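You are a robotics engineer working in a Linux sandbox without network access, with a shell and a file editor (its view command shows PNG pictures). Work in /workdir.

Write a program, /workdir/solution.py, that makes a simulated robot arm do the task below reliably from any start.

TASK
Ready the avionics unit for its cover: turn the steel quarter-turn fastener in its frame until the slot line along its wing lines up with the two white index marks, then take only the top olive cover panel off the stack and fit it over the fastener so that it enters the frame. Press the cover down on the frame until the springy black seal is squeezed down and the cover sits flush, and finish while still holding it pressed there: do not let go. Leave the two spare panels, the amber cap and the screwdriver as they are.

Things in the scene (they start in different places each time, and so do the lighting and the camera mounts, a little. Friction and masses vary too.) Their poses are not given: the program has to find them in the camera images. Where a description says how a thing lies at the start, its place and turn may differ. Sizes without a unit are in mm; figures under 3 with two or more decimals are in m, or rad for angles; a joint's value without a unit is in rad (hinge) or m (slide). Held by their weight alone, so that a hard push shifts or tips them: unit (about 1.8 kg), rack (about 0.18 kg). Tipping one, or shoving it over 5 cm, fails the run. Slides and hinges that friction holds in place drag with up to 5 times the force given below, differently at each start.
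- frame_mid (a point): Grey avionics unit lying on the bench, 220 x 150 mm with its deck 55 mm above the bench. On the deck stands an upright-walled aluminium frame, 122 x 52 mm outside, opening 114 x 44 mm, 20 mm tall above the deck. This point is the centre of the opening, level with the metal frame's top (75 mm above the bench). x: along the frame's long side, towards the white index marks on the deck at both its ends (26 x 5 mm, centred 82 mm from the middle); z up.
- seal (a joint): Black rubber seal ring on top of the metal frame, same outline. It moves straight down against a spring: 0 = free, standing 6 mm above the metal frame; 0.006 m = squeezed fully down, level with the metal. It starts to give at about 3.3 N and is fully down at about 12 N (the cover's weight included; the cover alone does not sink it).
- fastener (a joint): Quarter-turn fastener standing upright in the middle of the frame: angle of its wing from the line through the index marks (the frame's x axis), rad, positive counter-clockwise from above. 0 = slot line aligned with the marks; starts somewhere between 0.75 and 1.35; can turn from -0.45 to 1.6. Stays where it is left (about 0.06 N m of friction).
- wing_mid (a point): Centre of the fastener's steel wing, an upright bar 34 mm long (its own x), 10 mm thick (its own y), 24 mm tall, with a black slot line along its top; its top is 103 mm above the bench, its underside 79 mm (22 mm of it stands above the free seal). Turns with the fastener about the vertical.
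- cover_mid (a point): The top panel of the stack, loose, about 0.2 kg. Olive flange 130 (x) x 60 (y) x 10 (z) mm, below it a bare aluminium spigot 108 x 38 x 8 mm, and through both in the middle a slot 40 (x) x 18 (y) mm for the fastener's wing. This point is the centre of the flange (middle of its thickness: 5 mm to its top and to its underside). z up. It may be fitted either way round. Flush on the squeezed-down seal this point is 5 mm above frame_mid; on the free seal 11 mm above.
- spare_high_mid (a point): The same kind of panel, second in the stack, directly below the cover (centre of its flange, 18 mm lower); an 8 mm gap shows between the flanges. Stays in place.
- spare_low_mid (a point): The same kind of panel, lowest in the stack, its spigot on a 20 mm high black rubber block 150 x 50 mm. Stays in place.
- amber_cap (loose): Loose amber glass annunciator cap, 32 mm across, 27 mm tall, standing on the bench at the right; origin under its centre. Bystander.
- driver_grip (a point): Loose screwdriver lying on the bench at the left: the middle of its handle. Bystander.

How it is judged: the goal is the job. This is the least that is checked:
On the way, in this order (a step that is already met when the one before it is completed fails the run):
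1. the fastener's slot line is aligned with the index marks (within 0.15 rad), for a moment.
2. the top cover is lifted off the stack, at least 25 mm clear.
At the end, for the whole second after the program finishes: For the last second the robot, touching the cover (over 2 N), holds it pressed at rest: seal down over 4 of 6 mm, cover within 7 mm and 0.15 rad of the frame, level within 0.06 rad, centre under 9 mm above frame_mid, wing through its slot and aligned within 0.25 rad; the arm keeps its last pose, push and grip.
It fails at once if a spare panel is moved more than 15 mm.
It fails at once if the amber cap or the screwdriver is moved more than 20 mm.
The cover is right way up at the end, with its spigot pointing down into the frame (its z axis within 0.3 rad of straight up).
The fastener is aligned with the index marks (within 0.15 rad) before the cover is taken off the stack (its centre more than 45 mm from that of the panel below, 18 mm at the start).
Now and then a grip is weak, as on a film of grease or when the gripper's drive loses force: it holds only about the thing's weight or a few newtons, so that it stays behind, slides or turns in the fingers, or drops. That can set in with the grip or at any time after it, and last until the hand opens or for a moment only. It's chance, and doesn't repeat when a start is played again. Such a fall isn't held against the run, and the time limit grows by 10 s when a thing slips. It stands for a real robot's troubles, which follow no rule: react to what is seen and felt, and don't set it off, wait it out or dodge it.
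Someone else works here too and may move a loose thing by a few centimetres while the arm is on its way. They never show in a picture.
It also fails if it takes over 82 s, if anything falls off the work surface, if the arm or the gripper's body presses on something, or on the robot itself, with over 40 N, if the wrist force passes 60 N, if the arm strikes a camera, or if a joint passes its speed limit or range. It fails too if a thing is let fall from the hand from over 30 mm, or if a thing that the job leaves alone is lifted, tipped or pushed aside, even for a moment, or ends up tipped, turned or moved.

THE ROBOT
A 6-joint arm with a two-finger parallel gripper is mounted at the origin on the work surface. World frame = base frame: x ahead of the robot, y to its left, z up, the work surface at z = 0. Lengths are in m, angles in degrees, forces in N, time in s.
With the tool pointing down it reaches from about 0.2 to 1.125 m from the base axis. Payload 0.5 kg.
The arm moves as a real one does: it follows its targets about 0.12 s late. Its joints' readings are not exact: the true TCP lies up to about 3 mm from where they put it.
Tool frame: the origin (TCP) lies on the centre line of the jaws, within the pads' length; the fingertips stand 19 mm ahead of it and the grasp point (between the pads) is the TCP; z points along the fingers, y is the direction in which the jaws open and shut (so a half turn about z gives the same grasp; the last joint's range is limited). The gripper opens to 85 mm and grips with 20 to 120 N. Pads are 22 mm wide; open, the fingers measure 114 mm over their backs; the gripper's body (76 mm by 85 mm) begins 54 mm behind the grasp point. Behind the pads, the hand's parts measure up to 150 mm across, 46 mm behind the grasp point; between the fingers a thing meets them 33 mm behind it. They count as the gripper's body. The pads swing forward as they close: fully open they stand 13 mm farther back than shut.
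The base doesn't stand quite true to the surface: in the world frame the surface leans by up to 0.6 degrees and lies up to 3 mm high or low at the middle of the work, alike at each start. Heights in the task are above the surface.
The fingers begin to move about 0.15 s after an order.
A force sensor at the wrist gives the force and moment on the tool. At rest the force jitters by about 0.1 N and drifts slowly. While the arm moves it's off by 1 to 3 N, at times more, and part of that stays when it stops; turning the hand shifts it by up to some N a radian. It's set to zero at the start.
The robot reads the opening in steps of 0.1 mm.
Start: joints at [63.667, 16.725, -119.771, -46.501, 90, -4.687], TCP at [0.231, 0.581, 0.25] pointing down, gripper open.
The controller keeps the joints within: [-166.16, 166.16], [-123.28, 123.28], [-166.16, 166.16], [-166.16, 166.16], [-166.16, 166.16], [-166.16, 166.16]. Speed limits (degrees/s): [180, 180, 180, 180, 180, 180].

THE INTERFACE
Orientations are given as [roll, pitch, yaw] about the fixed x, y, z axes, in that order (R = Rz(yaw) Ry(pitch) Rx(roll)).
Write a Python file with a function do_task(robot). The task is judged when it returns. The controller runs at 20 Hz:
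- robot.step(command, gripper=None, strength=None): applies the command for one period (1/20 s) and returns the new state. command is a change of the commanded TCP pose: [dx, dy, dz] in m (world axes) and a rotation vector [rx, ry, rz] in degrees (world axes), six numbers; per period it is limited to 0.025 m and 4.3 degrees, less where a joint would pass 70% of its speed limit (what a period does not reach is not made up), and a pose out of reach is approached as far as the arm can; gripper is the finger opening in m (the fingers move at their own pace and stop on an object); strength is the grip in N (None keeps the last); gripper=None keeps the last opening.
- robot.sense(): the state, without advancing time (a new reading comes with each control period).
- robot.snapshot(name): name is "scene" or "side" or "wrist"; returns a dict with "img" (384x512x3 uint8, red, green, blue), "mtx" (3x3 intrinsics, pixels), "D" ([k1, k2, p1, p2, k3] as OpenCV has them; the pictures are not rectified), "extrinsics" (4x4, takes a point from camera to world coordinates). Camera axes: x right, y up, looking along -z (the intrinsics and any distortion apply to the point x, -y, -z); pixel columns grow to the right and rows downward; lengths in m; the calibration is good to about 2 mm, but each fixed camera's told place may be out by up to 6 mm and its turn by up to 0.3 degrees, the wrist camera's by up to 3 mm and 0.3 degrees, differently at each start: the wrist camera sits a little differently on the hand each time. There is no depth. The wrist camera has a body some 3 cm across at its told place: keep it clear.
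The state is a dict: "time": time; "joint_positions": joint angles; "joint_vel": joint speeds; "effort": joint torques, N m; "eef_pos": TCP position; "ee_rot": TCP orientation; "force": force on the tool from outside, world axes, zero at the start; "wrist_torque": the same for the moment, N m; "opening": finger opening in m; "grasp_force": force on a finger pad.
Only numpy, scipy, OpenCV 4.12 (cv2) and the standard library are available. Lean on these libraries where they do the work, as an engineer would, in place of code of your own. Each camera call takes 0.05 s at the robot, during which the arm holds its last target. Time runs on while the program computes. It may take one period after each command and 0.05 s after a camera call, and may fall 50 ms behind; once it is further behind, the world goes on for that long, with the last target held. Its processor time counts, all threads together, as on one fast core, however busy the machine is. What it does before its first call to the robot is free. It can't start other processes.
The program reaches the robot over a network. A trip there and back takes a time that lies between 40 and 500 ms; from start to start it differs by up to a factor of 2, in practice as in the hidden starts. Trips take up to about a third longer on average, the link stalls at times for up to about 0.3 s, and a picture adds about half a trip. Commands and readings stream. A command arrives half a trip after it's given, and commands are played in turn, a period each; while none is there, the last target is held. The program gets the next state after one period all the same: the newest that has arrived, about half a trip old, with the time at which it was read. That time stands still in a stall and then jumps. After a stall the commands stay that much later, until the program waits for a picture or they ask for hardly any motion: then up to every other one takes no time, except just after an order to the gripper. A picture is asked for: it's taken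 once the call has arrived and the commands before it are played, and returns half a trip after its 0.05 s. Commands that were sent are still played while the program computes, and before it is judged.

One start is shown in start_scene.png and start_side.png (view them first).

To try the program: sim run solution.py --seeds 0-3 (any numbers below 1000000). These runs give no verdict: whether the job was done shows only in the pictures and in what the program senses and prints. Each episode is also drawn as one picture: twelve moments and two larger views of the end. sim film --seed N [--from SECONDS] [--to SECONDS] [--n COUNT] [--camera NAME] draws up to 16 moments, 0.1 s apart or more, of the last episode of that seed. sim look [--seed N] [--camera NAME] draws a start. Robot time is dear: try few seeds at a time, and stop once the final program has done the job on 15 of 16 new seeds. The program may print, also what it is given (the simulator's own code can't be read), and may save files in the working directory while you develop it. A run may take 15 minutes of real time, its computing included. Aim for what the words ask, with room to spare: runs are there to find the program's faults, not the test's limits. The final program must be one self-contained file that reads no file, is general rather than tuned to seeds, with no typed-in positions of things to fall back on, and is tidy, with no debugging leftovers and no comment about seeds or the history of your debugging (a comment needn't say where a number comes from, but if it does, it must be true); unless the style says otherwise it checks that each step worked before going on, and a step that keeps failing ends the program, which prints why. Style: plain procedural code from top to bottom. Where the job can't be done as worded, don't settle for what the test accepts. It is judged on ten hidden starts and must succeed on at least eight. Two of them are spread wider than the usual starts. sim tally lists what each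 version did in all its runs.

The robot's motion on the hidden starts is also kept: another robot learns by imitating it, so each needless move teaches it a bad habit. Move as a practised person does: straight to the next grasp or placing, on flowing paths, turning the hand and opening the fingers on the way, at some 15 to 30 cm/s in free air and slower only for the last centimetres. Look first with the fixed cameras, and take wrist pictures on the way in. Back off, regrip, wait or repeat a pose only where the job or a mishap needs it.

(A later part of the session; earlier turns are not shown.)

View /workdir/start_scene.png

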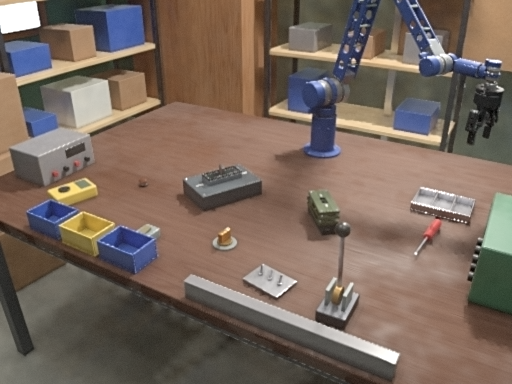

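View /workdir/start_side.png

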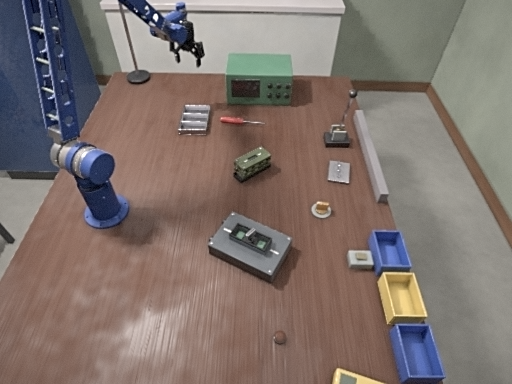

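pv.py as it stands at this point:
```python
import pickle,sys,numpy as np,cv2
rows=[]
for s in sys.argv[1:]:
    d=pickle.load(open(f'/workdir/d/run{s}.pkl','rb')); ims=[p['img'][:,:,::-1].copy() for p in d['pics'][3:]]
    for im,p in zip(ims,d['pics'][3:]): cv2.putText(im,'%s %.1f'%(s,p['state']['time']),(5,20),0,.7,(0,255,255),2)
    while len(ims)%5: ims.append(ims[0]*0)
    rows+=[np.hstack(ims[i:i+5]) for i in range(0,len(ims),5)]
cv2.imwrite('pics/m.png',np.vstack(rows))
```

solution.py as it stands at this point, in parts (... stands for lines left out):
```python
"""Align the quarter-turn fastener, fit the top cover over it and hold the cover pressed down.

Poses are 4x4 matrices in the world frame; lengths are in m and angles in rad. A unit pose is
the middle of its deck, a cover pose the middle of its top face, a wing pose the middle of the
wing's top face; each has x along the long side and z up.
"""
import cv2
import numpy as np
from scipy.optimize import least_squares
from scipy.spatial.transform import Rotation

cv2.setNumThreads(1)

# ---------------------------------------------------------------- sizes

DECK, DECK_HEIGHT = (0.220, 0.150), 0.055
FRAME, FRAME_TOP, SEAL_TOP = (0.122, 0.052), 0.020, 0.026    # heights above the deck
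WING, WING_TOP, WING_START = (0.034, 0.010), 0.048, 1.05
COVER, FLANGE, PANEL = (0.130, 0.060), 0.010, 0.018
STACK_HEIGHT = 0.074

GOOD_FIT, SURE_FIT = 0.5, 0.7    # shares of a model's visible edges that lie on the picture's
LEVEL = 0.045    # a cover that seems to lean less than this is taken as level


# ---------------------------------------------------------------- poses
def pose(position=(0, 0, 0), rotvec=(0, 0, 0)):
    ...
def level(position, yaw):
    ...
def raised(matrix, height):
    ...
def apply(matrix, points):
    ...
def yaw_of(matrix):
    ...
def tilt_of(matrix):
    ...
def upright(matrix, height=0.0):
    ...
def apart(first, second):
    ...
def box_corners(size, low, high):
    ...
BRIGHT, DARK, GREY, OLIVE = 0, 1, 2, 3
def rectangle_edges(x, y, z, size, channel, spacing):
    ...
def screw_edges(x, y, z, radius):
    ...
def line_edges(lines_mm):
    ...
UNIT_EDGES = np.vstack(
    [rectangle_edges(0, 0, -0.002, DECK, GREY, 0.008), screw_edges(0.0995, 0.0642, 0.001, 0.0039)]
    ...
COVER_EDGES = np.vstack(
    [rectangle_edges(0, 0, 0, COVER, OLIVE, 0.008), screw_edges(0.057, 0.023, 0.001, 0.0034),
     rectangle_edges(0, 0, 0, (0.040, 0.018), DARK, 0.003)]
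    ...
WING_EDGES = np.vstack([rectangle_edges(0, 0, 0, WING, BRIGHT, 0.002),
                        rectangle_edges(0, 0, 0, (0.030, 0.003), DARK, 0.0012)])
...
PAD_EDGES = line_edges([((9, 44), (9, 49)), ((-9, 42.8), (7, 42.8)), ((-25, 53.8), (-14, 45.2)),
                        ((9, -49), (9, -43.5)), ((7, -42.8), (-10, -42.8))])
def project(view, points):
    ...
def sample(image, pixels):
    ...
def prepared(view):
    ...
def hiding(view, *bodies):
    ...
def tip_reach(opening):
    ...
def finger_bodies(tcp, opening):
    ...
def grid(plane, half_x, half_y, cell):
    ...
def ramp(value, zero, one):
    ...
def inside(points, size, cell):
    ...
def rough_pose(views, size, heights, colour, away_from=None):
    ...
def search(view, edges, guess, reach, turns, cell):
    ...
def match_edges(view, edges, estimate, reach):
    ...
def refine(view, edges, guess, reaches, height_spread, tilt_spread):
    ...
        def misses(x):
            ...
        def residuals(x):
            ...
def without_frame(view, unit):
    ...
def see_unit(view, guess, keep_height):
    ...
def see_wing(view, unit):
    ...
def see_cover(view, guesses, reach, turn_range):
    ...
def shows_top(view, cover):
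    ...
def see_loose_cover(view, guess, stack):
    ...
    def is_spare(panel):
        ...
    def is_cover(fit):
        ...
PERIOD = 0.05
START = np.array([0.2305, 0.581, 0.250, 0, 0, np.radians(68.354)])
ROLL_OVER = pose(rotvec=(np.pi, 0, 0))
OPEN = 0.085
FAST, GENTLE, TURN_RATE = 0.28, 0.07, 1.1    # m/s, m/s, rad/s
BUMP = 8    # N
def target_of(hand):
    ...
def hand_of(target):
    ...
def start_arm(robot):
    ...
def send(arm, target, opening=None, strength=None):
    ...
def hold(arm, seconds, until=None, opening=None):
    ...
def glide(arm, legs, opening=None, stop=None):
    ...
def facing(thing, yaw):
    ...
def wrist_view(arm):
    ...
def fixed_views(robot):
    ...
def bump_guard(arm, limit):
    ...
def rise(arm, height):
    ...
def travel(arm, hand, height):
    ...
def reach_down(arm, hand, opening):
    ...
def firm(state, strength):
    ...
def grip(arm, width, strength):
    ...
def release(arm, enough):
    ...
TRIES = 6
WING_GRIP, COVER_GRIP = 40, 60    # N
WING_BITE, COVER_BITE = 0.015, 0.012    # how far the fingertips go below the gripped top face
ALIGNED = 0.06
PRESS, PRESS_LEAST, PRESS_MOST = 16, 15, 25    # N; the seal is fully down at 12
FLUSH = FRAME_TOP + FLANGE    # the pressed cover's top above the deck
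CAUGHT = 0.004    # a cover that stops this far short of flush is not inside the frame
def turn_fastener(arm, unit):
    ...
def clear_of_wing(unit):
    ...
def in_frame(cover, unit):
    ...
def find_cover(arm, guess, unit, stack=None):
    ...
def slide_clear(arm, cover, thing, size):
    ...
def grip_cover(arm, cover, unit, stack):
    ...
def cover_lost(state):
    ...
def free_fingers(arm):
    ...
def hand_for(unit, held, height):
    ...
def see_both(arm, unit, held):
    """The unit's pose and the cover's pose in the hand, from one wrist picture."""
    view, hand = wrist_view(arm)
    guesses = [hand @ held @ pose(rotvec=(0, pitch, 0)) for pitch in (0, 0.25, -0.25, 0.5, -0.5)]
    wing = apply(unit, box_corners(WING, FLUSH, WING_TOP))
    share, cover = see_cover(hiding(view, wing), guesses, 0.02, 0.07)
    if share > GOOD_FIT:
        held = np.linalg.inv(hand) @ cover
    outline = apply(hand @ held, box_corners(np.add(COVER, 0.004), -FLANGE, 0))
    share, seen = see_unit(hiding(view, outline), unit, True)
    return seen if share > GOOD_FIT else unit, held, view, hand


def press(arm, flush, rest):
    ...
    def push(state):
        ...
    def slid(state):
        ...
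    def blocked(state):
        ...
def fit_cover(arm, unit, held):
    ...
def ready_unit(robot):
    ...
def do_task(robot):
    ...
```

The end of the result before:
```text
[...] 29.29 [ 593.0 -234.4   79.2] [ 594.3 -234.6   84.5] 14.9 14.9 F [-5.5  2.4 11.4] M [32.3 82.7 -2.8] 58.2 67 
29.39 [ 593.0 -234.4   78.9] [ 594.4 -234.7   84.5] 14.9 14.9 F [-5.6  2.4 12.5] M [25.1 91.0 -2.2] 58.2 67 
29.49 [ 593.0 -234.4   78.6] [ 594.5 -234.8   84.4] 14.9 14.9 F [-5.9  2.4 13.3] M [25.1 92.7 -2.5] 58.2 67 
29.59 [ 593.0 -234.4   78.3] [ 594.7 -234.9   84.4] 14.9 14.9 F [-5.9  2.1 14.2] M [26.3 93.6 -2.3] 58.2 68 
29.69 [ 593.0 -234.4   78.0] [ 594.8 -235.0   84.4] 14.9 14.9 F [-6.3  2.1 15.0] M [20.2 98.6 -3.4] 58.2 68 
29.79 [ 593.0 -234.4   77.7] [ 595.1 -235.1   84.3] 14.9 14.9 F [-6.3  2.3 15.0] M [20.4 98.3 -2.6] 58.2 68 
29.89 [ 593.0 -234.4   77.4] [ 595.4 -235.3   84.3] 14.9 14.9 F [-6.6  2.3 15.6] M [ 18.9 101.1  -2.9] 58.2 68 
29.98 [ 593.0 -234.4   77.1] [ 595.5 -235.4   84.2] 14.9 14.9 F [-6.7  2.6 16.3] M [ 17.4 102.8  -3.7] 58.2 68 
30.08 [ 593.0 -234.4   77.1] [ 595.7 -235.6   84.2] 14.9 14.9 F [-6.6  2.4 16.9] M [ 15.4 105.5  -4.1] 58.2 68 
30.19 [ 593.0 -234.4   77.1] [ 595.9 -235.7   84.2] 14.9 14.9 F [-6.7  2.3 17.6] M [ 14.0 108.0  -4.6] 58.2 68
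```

```bash
cd /workdir; python3 - <<'E'
s=open('part1.py').read()
s=s.replace("FRAME, FRAME_TOP, SEAL_TOP = (0.122, 0.052), 0.020, 0.026    # heights above the deck\nWING, WING_TOP, WING_START = (0.034, 0.010), 0.048, 1.05\nCOVER, FLANGE, PANEL = (0.130, 0.060), 0.010, 0.018\n",
"FRAME_TOP, SEAL_TOP, WING_TOP = 0.020, 0.026, 0.048    # heights above the deck\nWING, WING_START = (0.034, 0.010), 1.05    # the start angle is the middle of its range\nCOVER, FLANGE, PANEL = (0.130, 0.060), 0.010, 0.018    # PANEL is flange and spigot together\n")
s=s.replace("import cv2\n","import cv2\n",1)
open('part1.py','w').write(s)
s=open('part2.py').read()
s=s.replace("return seen if share > GOOD_FIT else unit, held, view, hand","return (seen if share > GOOD_FIT else unit), held, view, hand")
s=s.replace('"""The unit\'s pose and the cover\'s pose in the hand, from one wrist picture."""','"""One wrist picture with the cover in hand: (unit, cover in the hand, view, hand)."""')
open('part2.py','w').write(s)
E
cat part1.py part2.py > solution.py; sed -n '/^# -* the arm/,$p' solution.py; wc solution.py; python3 -m pyflakes solution.py 2>&1 | head
```

```bash
cd /workdir; sim run solution.py --seeds 100-107 > logf1; grep -v -e printed: -e drawn logf1
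```

```text
# ---------------------------------------------------------------- the arm
# A hand pose is the TCP's pose rolled half a turn, so that its z points up like the things'.
# A target is a hand pose as [x, y, z, roll, pitch, yaw].

PERIOD = 0.05
START = np.array([0.2305, 0.581, 0.250, 0, 0, np.radians(68.354)])
ROLL_OVER = pose(rotvec=(np.pi, 0, 0))
OPEN = 0.085
FAST, GENTLE, TURN_RATE = 0.28, 0.07, 1.1    # m/s, m/s, rad/s
BUMP = 8    # N


def target_of(hand):
    return np.append(hand[:3, 3], Rotation.from_matrix(hand[:3, :3]).as_euler("xyz"))


def hand_of(target):
    return pose(target[:3], Rotation.from_euler("xyz", target[3:]).as_rotvec())


def start_arm(robot):
    """The arm's record, with the wrist camera's place corrected by where it sees the pads."""
    view = prepared(robot.snapshot("wrist"))
    state = robot.sense()
    tcp = pose(state["eef_pos"], Rotation.from_euler("xyz", state["ee_rot"], True).as_rotvec())
    hand = tcp @ ROLL_OVER
    tips = hand @ pose((0, 0, -tip_reach(OPEN)))
    start = search(view, PAD_EDGES, tips, 0.005, [0], 0.0005)
    share, seen = refine(view, PAD_EDGES, start, (0.0015, 0.001), 0.002, 0.0001)
    shift = tips[:3, 3] - seen[:3, 3] if share > GOOD_FIT else np.zeros(3)
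    camera = pose(shift) @ view["extrinsics"]
    return {"robot": robot, "state": state, "target": START.copy(),
            "told_to_camera": np.linalg.inv(view["extrinsics"]) @ camera,
            "camera_to_hand": np.linalg.inv(camera) @ hand}


def send(arm, target, opening=None, strength=None):
    """One control period towards the target; returns the newest state."""
    turn = Rotation.from_euler("xyz", target[3:]) * Rotation.from_euler("xyz", arm["target"][3:]).inv()
    command = np.append(target[:3] - arm["target"][:3], turn.as_rotvec(degrees=True))
    arm["state"] = arm["robot"].step(command, opening, strength)
    arm["target"] = np.array(target)
    return arm["state"]


def hold(arm, seconds, until=None, opening=None):
    """Keep the target for so long, or until the state meets the condition."""
    for _ in range(round(seconds / PERIOD)):
        state = send(arm, arm["target"], opening)
        opening = None
        if until and until(state):
            return True
    return False


def glide(arm, legs, opening=None, stop=None):
    """Run through legs of (hand pose, speed, overlap) as one smooth path.

    Each leg sets off `overlap` seconds before the last one ends, which rounds the corner.
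    Returns False if the stop condition cut the path short.
    """
    steps = np.zeros((600, 6))
    corner, end = arm["target"], 0
    for hand, speed, overlap in legs:
        change = target_of(hand) - corner
        distance = np.linalg.norm(change[:3])
        cruise = max(distance / speed, np.linalg.norm(change[3:]) / TURN_RATE, 0.2)
        easing = np.hanning(round(np.interp(distance, (0.03, 0.25), (0.3, 0.65)) / PERIOD) + 2)[1:-1]
        shares = np.convolve(np.ones(int(np.ceil(cruise / PERIOD))), easing)
        begin = max(end - round(overlap / PERIOD), 0)
        steps[begin:begin + len(shares)] += np.outer(shares / shares.sum(), change)
        corner, end = corner + change, max(end, begin + len(shares))
    for target in arm["target"] + np.cumsum(steps[:end], 0):
        state = send(arm, target, opening)
        opening = None
        if stop and stop(state):
            return False
    return True


def facing(thing, yaw):
    """The thing's pose, or the same turned half round, whichever suits a hand at this yaw."""
    azimuth = np.arctan2(thing[1, 3], thing[0, 3])
    wanted = np.clip(yaw, azimuth - 0.7, azimuth + 0.7)
    if np.cos(yaw_of(thing) - wanted) < 0:
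        return thing @ level((0, 0, 0), np.pi)
    return thing


def wrist_view(arm):
    """A wrist picture with the fingers masked out, and the hand's pose when it was taken."""
    view = prepared(arm["robot"].snapshot("wrist"))
    view["extrinsics"] = view["extrinsics"] @ arm["told_to_camera"]
    arm["state"] = arm["robot"].sense()
    hand = view["extrinsics"] @ arm["camera_to_hand"]
    return hiding(view, *finger_bodies(hand @ ROLL_OVER, arm["state"]["opening"])), hand


def fixed_views(robot):
    return [prepared(robot.snapshot(name)) for name in ("side", "scene")]


def bump_guard(arm, limit):
    """A stop condition: the wrist force has changed by more than the limit from now."""
    rest = np.array(arm["state"]["force"])
    return lambda state: np.linalg.norm(state["force"] - rest) > limit


def rise(arm, height):
    """A leg straight up to the height, if the hand is below it."""
    here = hand_of(arm["target"])
    return raised(here, max(height - here[2, 3], 0)), FAST, 0


def travel(arm, hand, height):
    """An arc with open fingers to the hand pose, which crosses at no less than the height."""
    top = raised(hand, max(height - hand[2, 3], 0))
    glide(arm, [rise(arm, top[2, 3]), (top, FAST, 0.2), (hand, FAST, 0.45)], OPEN)


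def reach_down(arm, hand, opening):
    """Line up over the hand pose and go down to it; on a bump, back off and return False."""
    here = hand_of(arm["target"])
    gap = max(here[2, 3] - hand[2, 3], 0)
    legs = [(hand @ pose((0, 0, gap)), FAST, 0), (hand @ pose((0, 0, min(gap, 0.025))), FAST, 0.45),
            (hand, GENTLE, 0.3)]
    if glide(arm, legs, opening, bump_guard(arm, BUMP)):
        return True
    print("The fingers bumped into something.")
    glide(arm, [rise(arm, here[2, 3])])
    return False


def firm(state, strength):
    return state["grasp_force"] > 0.7 * strength


def grip(arm, width, strength):
    """Close the fingers softly; True if they firmly hold something of about this width."""
    for opening in np.arange(min(arm["state"]["opening"], width + 0.014), width - 0.008, -0.003):
        send(arm, arm["target"], opening, strength)
    hold(arm, 1.2, lambda state: state["opening"] < width - 0.005 or firm(state, strength), 0.0)
    return abs(arm["state"]["opening"] - width) < 0.004 and firm(arm["state"], strength)


def release(arm, enough):
    """Open the fingers fully, waiting only until they are wide enough to move on."""
    hold(arm, 1.5, lambda state: state["opening"] > enough, OPEN)


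# ---------------------------------------------------------------- the job

TRIES = 6
WING_GRIP, COVER_GRIP = 40, 60    # N
WING_BITE, COVER_BITE = 0.015, 0.012    # how far the fingertips go below the gripped top face
ALIGNED = 0.06
PRESS, PRESS_LEAST, PRESS_MOST = 16, 15, 25    # N; the seal is fully down at 12
FLUSH = FRAME_TOP + FLANGE    # the pressed cover's top above the deck
CAUGHT = 0.004    # a cover that stops this far short of flush is not inside the frame


def turn_fastener(arm, unit):
    """Turn the wing onto the index marks; returns the unit's pose as last seen."""
    unit = facing(unit, np.arctan2(unit[1, 3], unit[0, 3]) - 0.3)
    angle, at_wing, gap = WING_START, False, 0.050
    for _ in range(TRIES + 1):
        if not at_wing:
            travel(arm, upright(unit @ level((0, 0, WING_TOP), angle), gap), 0)
        view, _ = wrist_view(arm)
        unit_share, seen = see_unit(view, unit, at_wing)
        wing_share, wing = see_wing(view, seen)
        if min(unit_share, wing_share) < GOOD_FIT:
            print("The fastener is not in clear view; looking again from higher up.")
            if unit_share < GOOD_FIT:
                seen = rough_pose(fixed_views(arm["robot"]), DECK, [DECK_HEIGHT], GREY)
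            unit, at_wing, gap = facing(seen, yaw_of(unit)), False, gap + 0.025
            continue
        unit, angle = seen, yaw_of(np.linalg.inv(seen) @ wing)
        print(f"The wing stands {angle:+.3f} rad from the marks.")
        if abs(angle) < ALIGNED:
            return unit

        hand = upright(wing, tip_reach(WING[1]) - WING_BITE)
        at_wing = reach_down(arm, hand, 0.042 if at_wing else 0.032) and grip(arm, WING[1], WING_GRIP)
        if at_wing:
            # Bearing down a little keeps the unit from turning along with a stiff fastener.
            hand = raised(hand, -0.0015)
            legs = [(hand, GENTLE, 0), (hand @ level((0, 0, 0), -angle), GENTLE, 0.45)]
            glide(arm, legs, None, bump_guard(arm, 35))
            hold(arm, 0.15)
            angle = 0
        else:
            print("The fingers have no firm hold of the wing.")
        release(arm, 0.028)
    raise RuntimeError("the fastener could not be aligned")


def clear_of_wing(unit):
    """A hand height at which the open fingers pass over the fastener and the stack."""
    return unit[2, 3] + WING_TOP + 0.035


def in_frame(cover, unit):
    """True if the cover's spigot is inside the frame."""
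    local = np.linalg.inv(unit) @ cover
    return (apart(local, pose()) < 0.006 and abs(np.sin(yaw_of(local))) < 0.1
            and tilt_of(local) < 0.1 and local[2, 3] < SEAL_TOP + FLANGE + 0.004)


def find_cover(arm, guess, unit, stack=None):
    """Go and look at the cover with open fingers; returns its pose.

    `stack` is where the cover first lay, and is given once the cover may have left that place.
    """
    for _ in range(3):
        guess = facing(guess, arm["target"][5])
        if stack is None:
            travel(arm, upright(guess, 0.055), clear_of_wing(unit))
        elif not (in_frame(guess, unit) and apart(hand_of(arm["target"]), guess) < 0.01):
            travel(arm, upright(guess, clear_of_wing(unit) + 0.030 - guess[2, 3]), 0)
        cover = see_loose_cover(wrist_view(arm)[0], guess, stack)
        if cover is not None:
            return facing(cover, arm["target"][5])
        print("The cover's top is not in view; looking with the fixed cameras.")
        heights = [STACK_HEIGHT] if stack is None else [PANEL, STACK_HEIGHT]
        guess = rough_pose(fixed_views(arm["robot"]), COVER, heights, OLIVE, stack)
    raise RuntimeError("the cover is not to be seen lying right way up")


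def slide_clear(arm, cover, thing, size):
    """With the shut fingertips in its slot, draw a fallen cover away from the thing beside it."""
    if tilt_of(cover) > 0.1 or cover[2, 3] > 2 * PANEL:
        raise RuntimeError("the cover leans on the spares or the unit, where it cannot be gripped")
    print("No room for the fingers; sliding the cover clear.")
    local = apply(np.linalg.inv(thing), cover[:3, 3])[:2]
    away = thing[:2, :2] @ (local - np.clip(local, -np.array(size) / 2, np.array(size) / 2))
    height = arm["target"][2]
    hand = upright(cover, tip_reach(0) - 0.004)
    drawn = pose((*(0.040 * away / np.linalg.norm(away)), 0)) @ hand
    legs = [(raised(hand, height - hand[2, 3]), FAST, 0), (raised(hand, 0.020), 0.15, 0.1),
            (hand, 0.025, 0.1), (drawn, 0.05, 0)]
    glide(arm, legs, 0.0, bump_guard(arm, 30))
    glide(arm, [rise(arm, height)])


def grip_cover(arm, cover, unit, stack):
    """Grip the cover across its middle; returns its pose in the hand, or None."""
    hand = cover if tilt_of(cover) > LEVEL else upright(cover)
    hand = hand @ pose((0, 0, tip_reach(COVER[1]) - COVER_BITE))
    opening = 0.078 if in_frame(cover, unit) or apart(cover, stack) < 0.01 else 0.070
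    fingers = np.vstack(finger_bodies(hand @ ROLL_OVER, opening))
    for thing, size in ((raised(stack, -PANEL), COVER), (unit, DECK)):
        local = apply(np.linalg.inv(thing), fingers)
        if np.any(inside(local, size, 0.002) * (local[:, 2] < 0)):
            slide_clear(arm, cover, thing, size)
            return None
    if reach_down(arm, hand, opening) and grip(arm, COVER[1], COVER_GRIP):
        return np.linalg.inv(hand) @ cover
    print("The fingers have no firm hold of the cover.")
    return None


def cover_lost(state):
    return state["opening"] < COVER[1] - 0.005


def free_fingers(arm):
    """After a slip: if the cover still hangs askew in the fingers, lower it until it touches."""
    if not hold(arm, 0.8, lambda state: state["opening"] < 0.007):
        here = hand_of(arm["target"])
        glide(arm, [(raised(here, 0.025 - here[2, 3]), 0.025, 0)], None, bump_guard(arm, 5))


def hand_for(unit, held, height):
    """The hand pose that puts the held cover over the frame, this high above the deck."""
    if tilt_of(held) < LEVEL:
        held = upright(held)
    return upright(unit @ pose((0, 0, height))) @ np.linalg.inv(held)


def see_both(arm, unit, held):
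    """One wrist picture with the cover in hand: (unit, cover in the hand, view, hand)."""
    view, hand = wrist_view(arm)
    guesses = [hand @ held @ pose(rotvec=(0, pitch, 0)) for pitch in (0, 0.25, -0.25, 0.5, -0.5)]
    wing = apply(unit, box_corners(WING, FLUSH, WING_TOP))
    share, cover = see_cover(hiding(view, wing), guesses, 0.02, 0.07)
    if share > GOOD_FIT:
        held = np.linalg.inv(hand) @ cover
    outline = apply(hand @ held, box_corners(np.add(COVER, 0.004), -FLANGE, 0))
    share, seen = see_unit(hiding(view, outline), unit, True)
    return (seen if share > GOOD_FIT else unit), held, view, hand


def press(arm, flush, rest):
    """Lower the cover into the frame and push; True once it rests there at the full push."""
    def push(state):
        return state["force"][2] - rest[2]

    def slid(state):
        return cover_lost(state) or state["eef_pos"][2] < flush[2, 3] - 0.005

    def blocked(state):
        above_seal = state["eef_pos"][2] > flush[2, 3] + 0.009
        return slid(state) or push(state) > (BUMP if above_seal else PRESS)

    gap = arm["target"][2] - flush[2, 3]
    legs = [(raised(flush, gap), GENTLE, 0), (raised(flush, min(gap, 0.007)), 0.045, 0.2),
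            (raised(flush, -0.0025), 0.012, 0.3)]
    if gap > 0:
        glide(arm, legs, None, blocked)
    steady = 0
    for _ in range(round(6 / PERIOD)):
        state, target = arm["state"], arm["target"].copy()
        if slid(state) or (blocked(state) and state["eef_pos"][2] > flush[2, 3] + CAUGHT):
            return False
        steady += 1
        if push(state) < PRESS:
            target[2], steady = target[2] - 0.003 * PERIOD, 0
        elif push(state) > PRESS_MOST:
            target[2], steady = target[2] + 0.002 * PERIOD, 0
        if steady * PERIOD >= 0.3:
            return True
        send(arm, target)
    return False


def fit_cover(arm, unit, held):
    """Bring the held cover into the frame and press it flush.

    Returns (True if it is now held pressed, the unit's pose, the cover's likely pose).
    """
    for _ in range(TRIES):
        unit = facing(unit, arm["target"][5])
        if not in_frame(hand_of(arm["target"]) @ held, unit):
            # Arriving from above gets the elbow's sticking on reversal over before the wing enters.
            hover = hand_for(unit, held, WING_TOP + PANEL + 0.012)
            top = raised(hover, 0.035)
            glide(arm, [rise(arm, top[2, 3]), (top, FAST, 0.25), (hover, 0.1, 0.25)], None, cover_lost)
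            if not cover_lost(arm["state"]):
                unit, held, _, _ = see_both(arm, unit, held)
            if cover_lost(arm["state"]):
                print("The cover slipped out of the fingers.")
                spot = level(arm["state"]["eef_pos"], arm["target"][5])
                free_fingers(arm)
                return False, unit, spot
            arm["rest"] = np.array(arm["robot"].sense()["force"])
        flush = hand_for(unit, held, FLUSH)
        pressed = press(arm, flush, arm["rest"])
        if arm["state"]["eef_pos"][2] > flush[2, 3] + CAUGHT and not cover_lost(arm["state"]):
            print("The cover caught on the way in.")
            glide(arm, [rise(arm, flush[2, 3] + 0.025)])
            continue
        unit, held, view, hand = see_both(arm, unit, held)
        local = np.linalg.inv(unit) @ hand @ held
        state = arm["robot"].sense()
        force = state["force"][2] - arm["rest"][2]
        if (pressed and force > PRESS_LEAST and firm(state, COVER_GRIP)
                and in_frame(hand @ held, unit) and local[2, 3] < FLUSH + 0.002):
            angle = yaw_of(np.linalg.inv(unit) @ see_wing(view, unit)[1])
            print(f"Holding the cover with {force:.1f} N: {1000 * (local[2, 3] - FLUSH):+.1f} mm from flush, "
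                  f"{1000 * apart(local, pose()):.1f} mm off centre, wing at {angle:+.3f} rad.")
            return True, unit, hand @ held
        print("The cover is not held pressed flush; taking a new grip.")
        return False, unit, hand @ held
    raise RuntimeError("the cover does not go into the frame")


def ready_unit(robot):
    views = fixed_views(robot)
    arm = start_arm(robot)
    unit = rough_pose(views, DECK, [DECK_HEIGHT], GREY)
    stack = rough_pose(views, COVER, [STACK_HEIGHT], OLIVE)

    unit = turn_fastener(arm, unit)
    cover = stack = find_cover(arm, stack, unit)
    for _ in range(TRIES):
        arm["rest"] = np.array(robot.sense()["force"])
        held = grip_cover(arm, cover, unit, stack)
        if held is not None:
            done, unit, cover = fit_cover(arm, unit, held)
            if done:
                return
        release(arm, COVER[1] + 0.008)
        cover = find_cover(arm, cover, unit, stack)
    raise RuntimeError("the cover could not be held pressed in the frame")


def do_task(robot):
    try:
        ready_unit(robot)
    except RuntimeError as reason:
        print(f"Stopped: {reason}.")
  756  4438 34036 solution.py
```

```text
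seed 100: ran (19.32 s, 0.55 s of it while the program computed)
  peaks (forces smoothed over 0.04 s; joint_speed as a share of its limit): {'wrist_N': 24.01, 'joint_speed': 0.36}
    The wing stands +1.330 rad from the marks.
    The wing stands +0.011 rad from the marks.
    Holding the cover with 22.9 N: +0.4 mm from flush, 0.2 mm off centre, wing at +0.014 rad.
seed 101: ran (21.62 s, 0.6 s of it while the program computed)
  peaks (forces smoothed over 0.04 s; joint_speed as a share of its limit): {'wrist_N': 19.44, 'joint_speed': 0.32}
    The wing stands +0.946 rad from the marks.
    The wing stands +0.025 rad from the marks.
    Holding the cover with 18.9 N: -1.0 mm from flush, 0.6 mm off centre, wing at +0.018 rad.
seed 102: ran (19.65 s, 0.6 s of it while the program computed)
  peaks (forces smoothed over 0.04 s; joint_speed as a share of its limit): {'wrist_N': 19.33, 'joint_speed': 0.33}; upsets: ['unit was moved 26 mm at 3.0 s']
    The wing stands +0.836 rad from the marks.
    The wing stands +0.012 rad from the marks.
    Holding the cover with 19.1 N: +0.0 mm from flush, 0.4 mm off centre, wing at +0.006 rad.
seed 103: ran (19.66 s, 0.61 s of it while the program computed)
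  peaks (forces smoothed over 0.04 s; joint_speed as a share of its limit): {'wrist_N': 21.51, 'joint_speed': 0.33}; upsets: ['unit was moved 18 mm at 3.6 s']
    The wing stands +0.767 rad from the marks.
    The wing stands +0.005 rad from the marks.
    Holding the cover with 21.8 N: -1.1 mm from flush, 0.8 mm off centre, wing at -0.000 rad.
seed 104: ran (19.93 s, 0.56 s of it while the program computed)
  peaks (forces smoothed over 0.04 s; joint_speed as a share of its limit): {'wrist_N': 19.37, 'joint_speed': 0.32}
    The wing stands +0.900 rad from the marks.
    The wing stands +0.014 rad from the marks.
    Holding the cover with 18.9 N: +0.2 mm from flush, 0.4 mm off centre, wing at +0.009 rad.
seed 105: ran (21.41 s, 0.53 s of it while the program computed)
  peaks (forces smoothed over 0.04 s; joint_speed as a share of its limit): {'wrist_N': 19.04, 'joint_speed': 0.32}; upsets: ['unit was moved 29 mm at 3.1 s']
    The wing stands +1.108 rad from the marks.
    The wing stands +0.023 rad from the marks.
    Holding the cover with 19.0 N: +0.5 mm from flush, 1.1 mm off centre, wing at +0.019 rad.
seed 106: ran (19.62 s, 0.61 s of it while the program computed)
  peaks (forces smoothed over 0.04 s; joint_speed as a share of its limit): {'wrist_N': 20.82, 'joint_speed': 0.32}
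    The wing stands +0.904 rad from the marks.
    The wing stands +0.012 rad from the marks.
    Holding the cover with 20.7 N: -0.5 mm from flush, 0.2 mm off centre, wing at +0.011 rad.
seed 107: ran (20.36 s, 0.62 s of it while the program computed)
  peaks (forces smoothed over 0.04 s; joint_speed as a share of its limit): {'wrist_N': 18.9, 'joint_speed': 0.33}
    The wing stands +1.297 rad from the marks.
    The wing stands +0.011 rad from the marks.
    Holding the cover with 18.2 N: -0.2 mm from flush, 0.5 mm off centre, wing at +0.025 rad.
8 run
```

```bash
cd /workdir; sim run solution.py --seeds 108-115 > logf2; grep -v -e printed: -e drawn logf2; python3 - <<'E'
import re,cv2,numpy as np
f=re.findall(r'seed (\d+) drawn, picture: (\S+)',open('logf1').read()+open('logf2').read()); print(len(f))
ims=[]
for s,p in f:
    im=cv2.resize(cv2.imread(p)[675:],None,fx=.55,fy=.55,interpolation=cv2.INTER_AREA); cv2.putText(im,s,(5,40),0,.8,(0,255,255),2); ims.append(im)
while len(ims)%3: ims.append(ims[0]*0)
cv2.imwrite('pics/m.png',np.vstack([np.hstack(ims[i:i+3]) for i in range(0,len(ims),3)]))
E
sim tally | tail -4
```

View /workdir/pics/m.png

```text
seed 108: ran (20.52 s, 0.55 s of it while the program computed)
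  peaks (forces smoothed over 0.04 s; joint_speed as a share of its limit): {'wrist_N': 22.64, 'joint_speed': 0.32}; upsets: ['unit was moved 27 mm at 2.5 s']
    The wing stands +1.114 rad from the marks.
    The wing stands +0.017 rad from the marks.
    Holding the cover with 21.7 N: -0.7 mm from flush, 0.3 mm off centre, wing at +0.012 rad.
seed 109: ran (22.25 s, 0.59 s of it while the program computed)
  peaks (forces smoothed over 0.04 s; joint_speed as a share of its limit): {'wrist_N': 18.82, 'joint_speed': 0.32}
    The wing stands +0.785 rad from the marks.
    The wing stands +0.023 rad from the marks.
    Holding the cover with 19.4 N: -1.3 mm from flush, 0.4 mm off centre, wing at +0.010 rad.
seed 110: ran (20.25 s, 0.54 s of it while the program computed)
  peaks (forces smoothed over 0.04 s; joint_speed as a share of its limit): {'wrist_N': 19.35, 'joint_speed': 0.33}
    The wing stands +1.252 rad from the marks.
    The wing stands +0.011 rad from the marks.
    Holding the cover with 19.9 N: +0.2 mm from flush, 0.7 mm off centre, wing at +0.009 rad.
seed 111: ran (19.98 s, 0.57 s of it while the program computed)
  peaks (forces smoothed over 0.04 s; joint_speed as a share of its limit): {'wrist_N': 19.02, 'joint_speed': 0.32}
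    The wing stands +1.063 rad from the marks.
    The wing stands +0.009 rad from the marks.
    Holding the cover with 19.7 N: -0.7 mm from flush, 0.2 mm off centre, wing at +0.011 rad.
seed 112: ran (19.35 s, 0.58 s of it while the program computed)
  peaks (forces smoothed over 0.04 s; joint_speed as a share of its limit): {'wrist_N': 20.93, 'joint_speed': 0.32}
    The wing stands +0.950 rad from the marks.
    The wing stands +0.016 rad from the marks.
    Holding the cover with 21.2 N: -1.0 mm from flush, 0.4 mm off centre, wing at +0.008 rad.
seed 113: ran (19.96 s, 0.51 s of it while the program computed)
  peaks (forces smoothed over 0.04 s; joint_speed as a share of its limit): {'wrist_N': 18.37, 'joint_speed': 0.32}
    The wing stands +0.857 rad from the marks.
    The wing stands +0.008 rad from the marks.
    Holding the cover with 19.2 N: -0.4 mm from flush, 0.3 mm off centre, wing at +0.006 rad.
seed 114: ran (18.54 s, 0.53 s of it while the program computed)
  peaks (forces smoothed over 0.04 s; joint_speed as a share of its limit): {'wrist_N': 18.35, 'joint_speed': 0.48}
    The wing stands +1.251 rad from the marks.
    The wing stands +0.014 rad from the marks.
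    Holding the cover with 18.6 N: -1.0 mm from flush, 0.5 mm off centre, wing at +0.011 rad.
seed 115: ran (27.52 s, 0.68 s of it while the program computed)
  peaks (forces smoothed over 0.04 s; joint_speed as a share of its limit): {'wrist_N': 27.4, 'joint_speed': 0.32}
    The wing stands +1.000 rad from the marks.
    The wing stands +0.015 rad from the marks.
    The cover slipped out of the fingers.
    Holding the cover with 23.3 N: -0.4 mm from flush, 0.5 mm off centre, wing at +0.008 rad.
8 run
16
version 7, dev.py: 7 runs, on seeds 0-5,9; peak wrist force 36 N, highest fall 107 mm, largest shift of a thing to be left alone 30 mm
version 8, dev.py: 4 runs, on seeds 2,6-8; peak wrist force 21 N, highest fall 59 mm, largest shift of a thing to be left alone 3 mm
version 9, dev.py: 2 runs, on seeds 6,9; peak wrist force 20 N, highest fall 119 mm, largest shift of a thing to be left alone 0 mm
version 10, solution.py as it stands: 16 runs, on seeds 100-115; peak wrist force 27 N, highest fall 6 mm, largest shift of a thing to be left alone 1 mm
```

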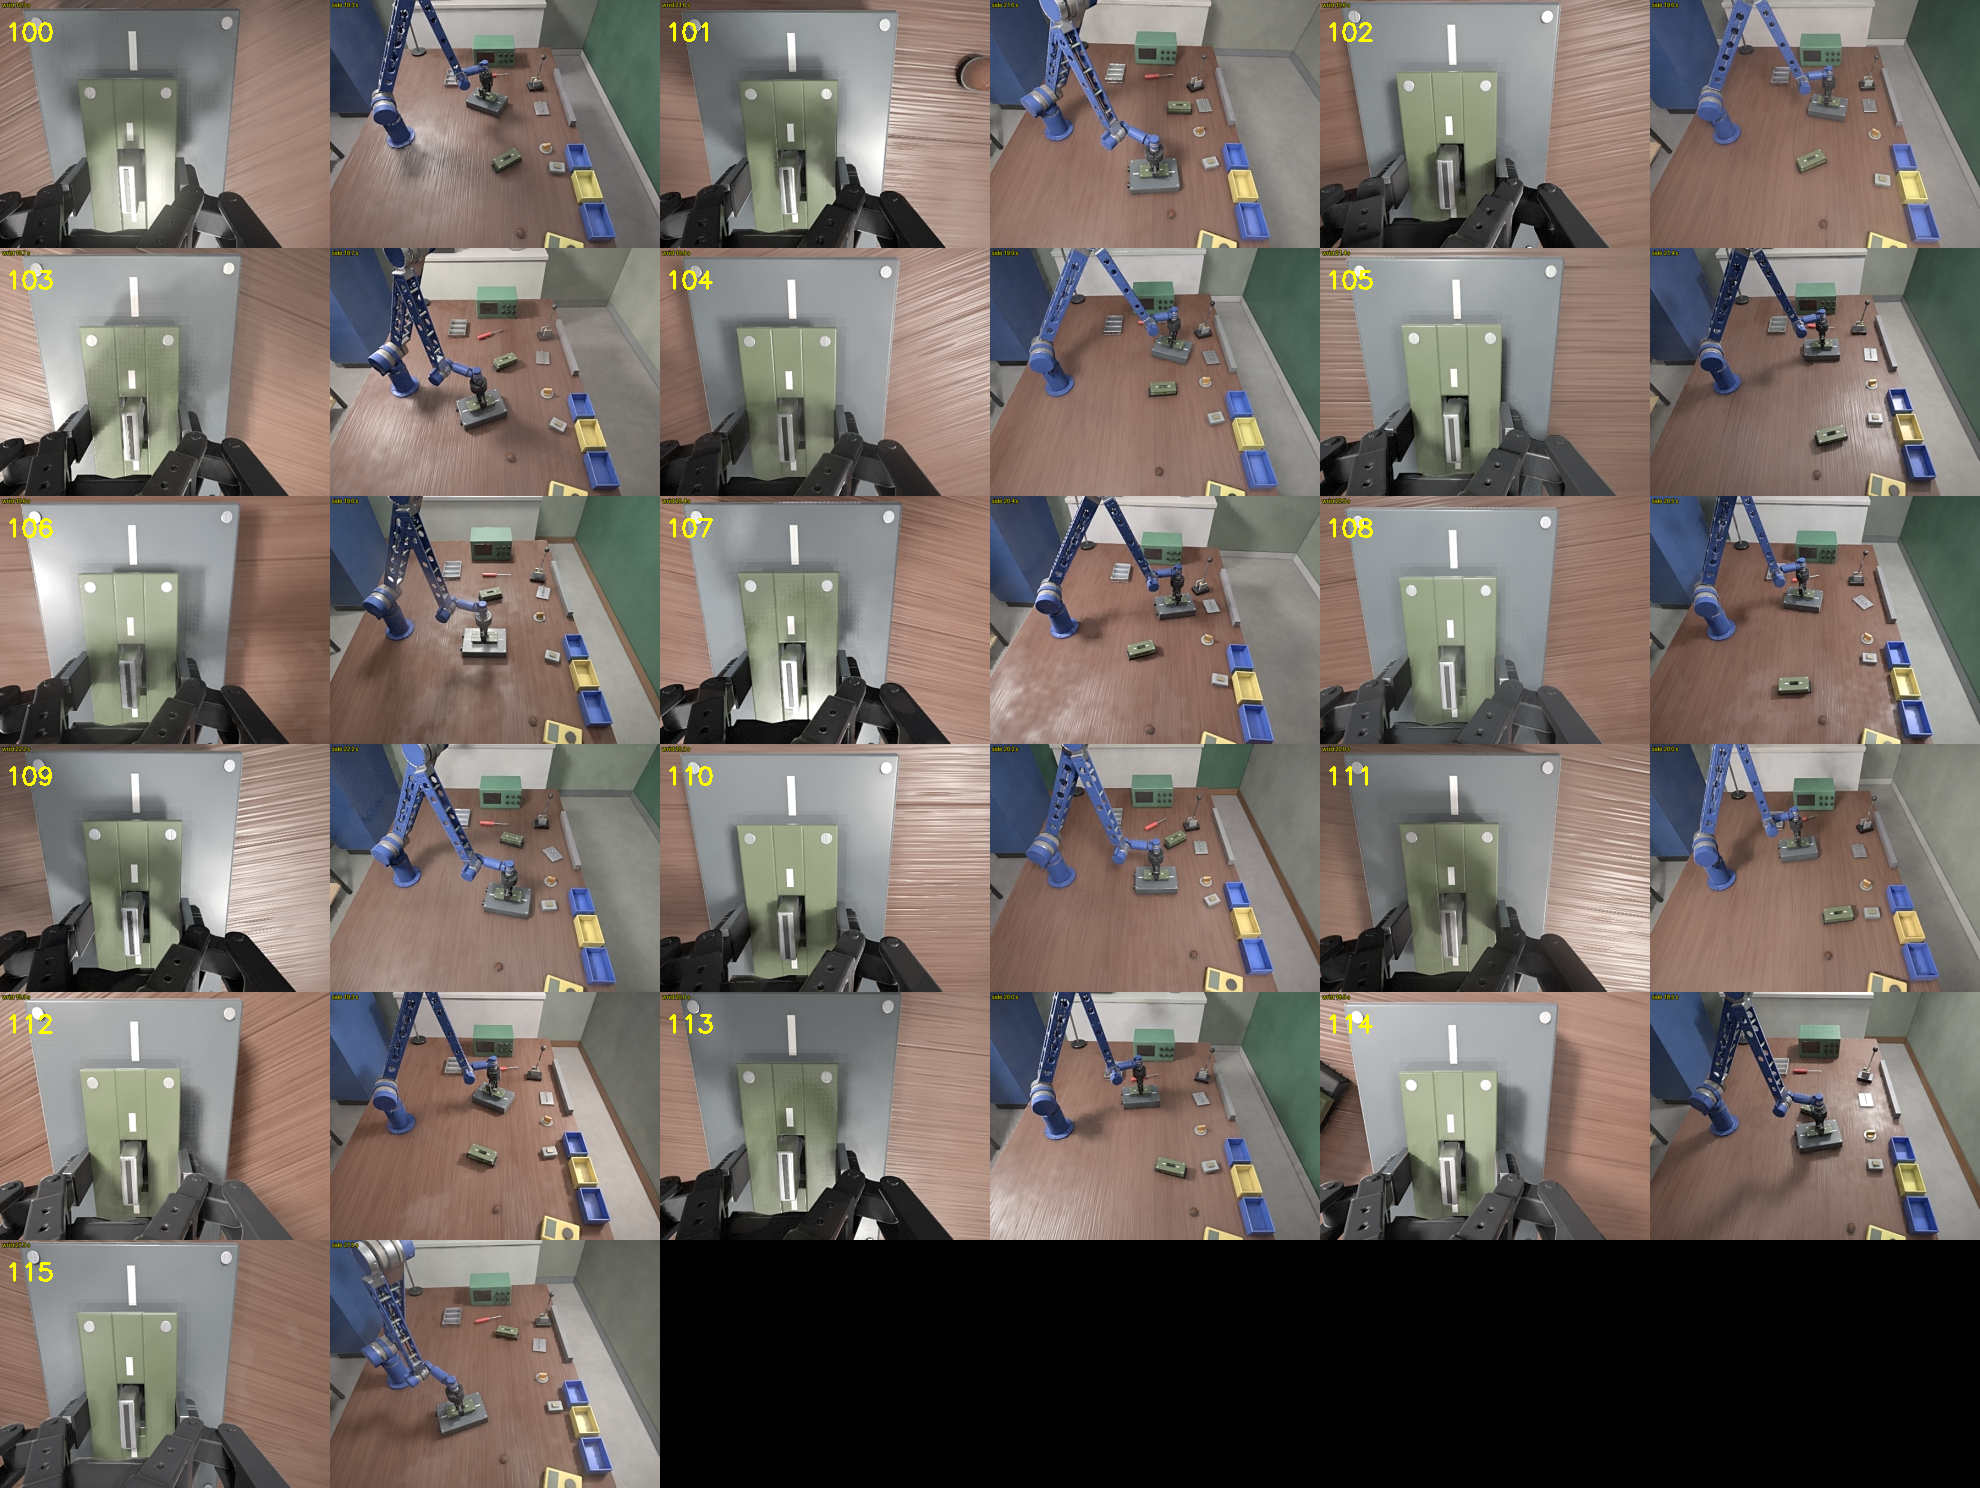

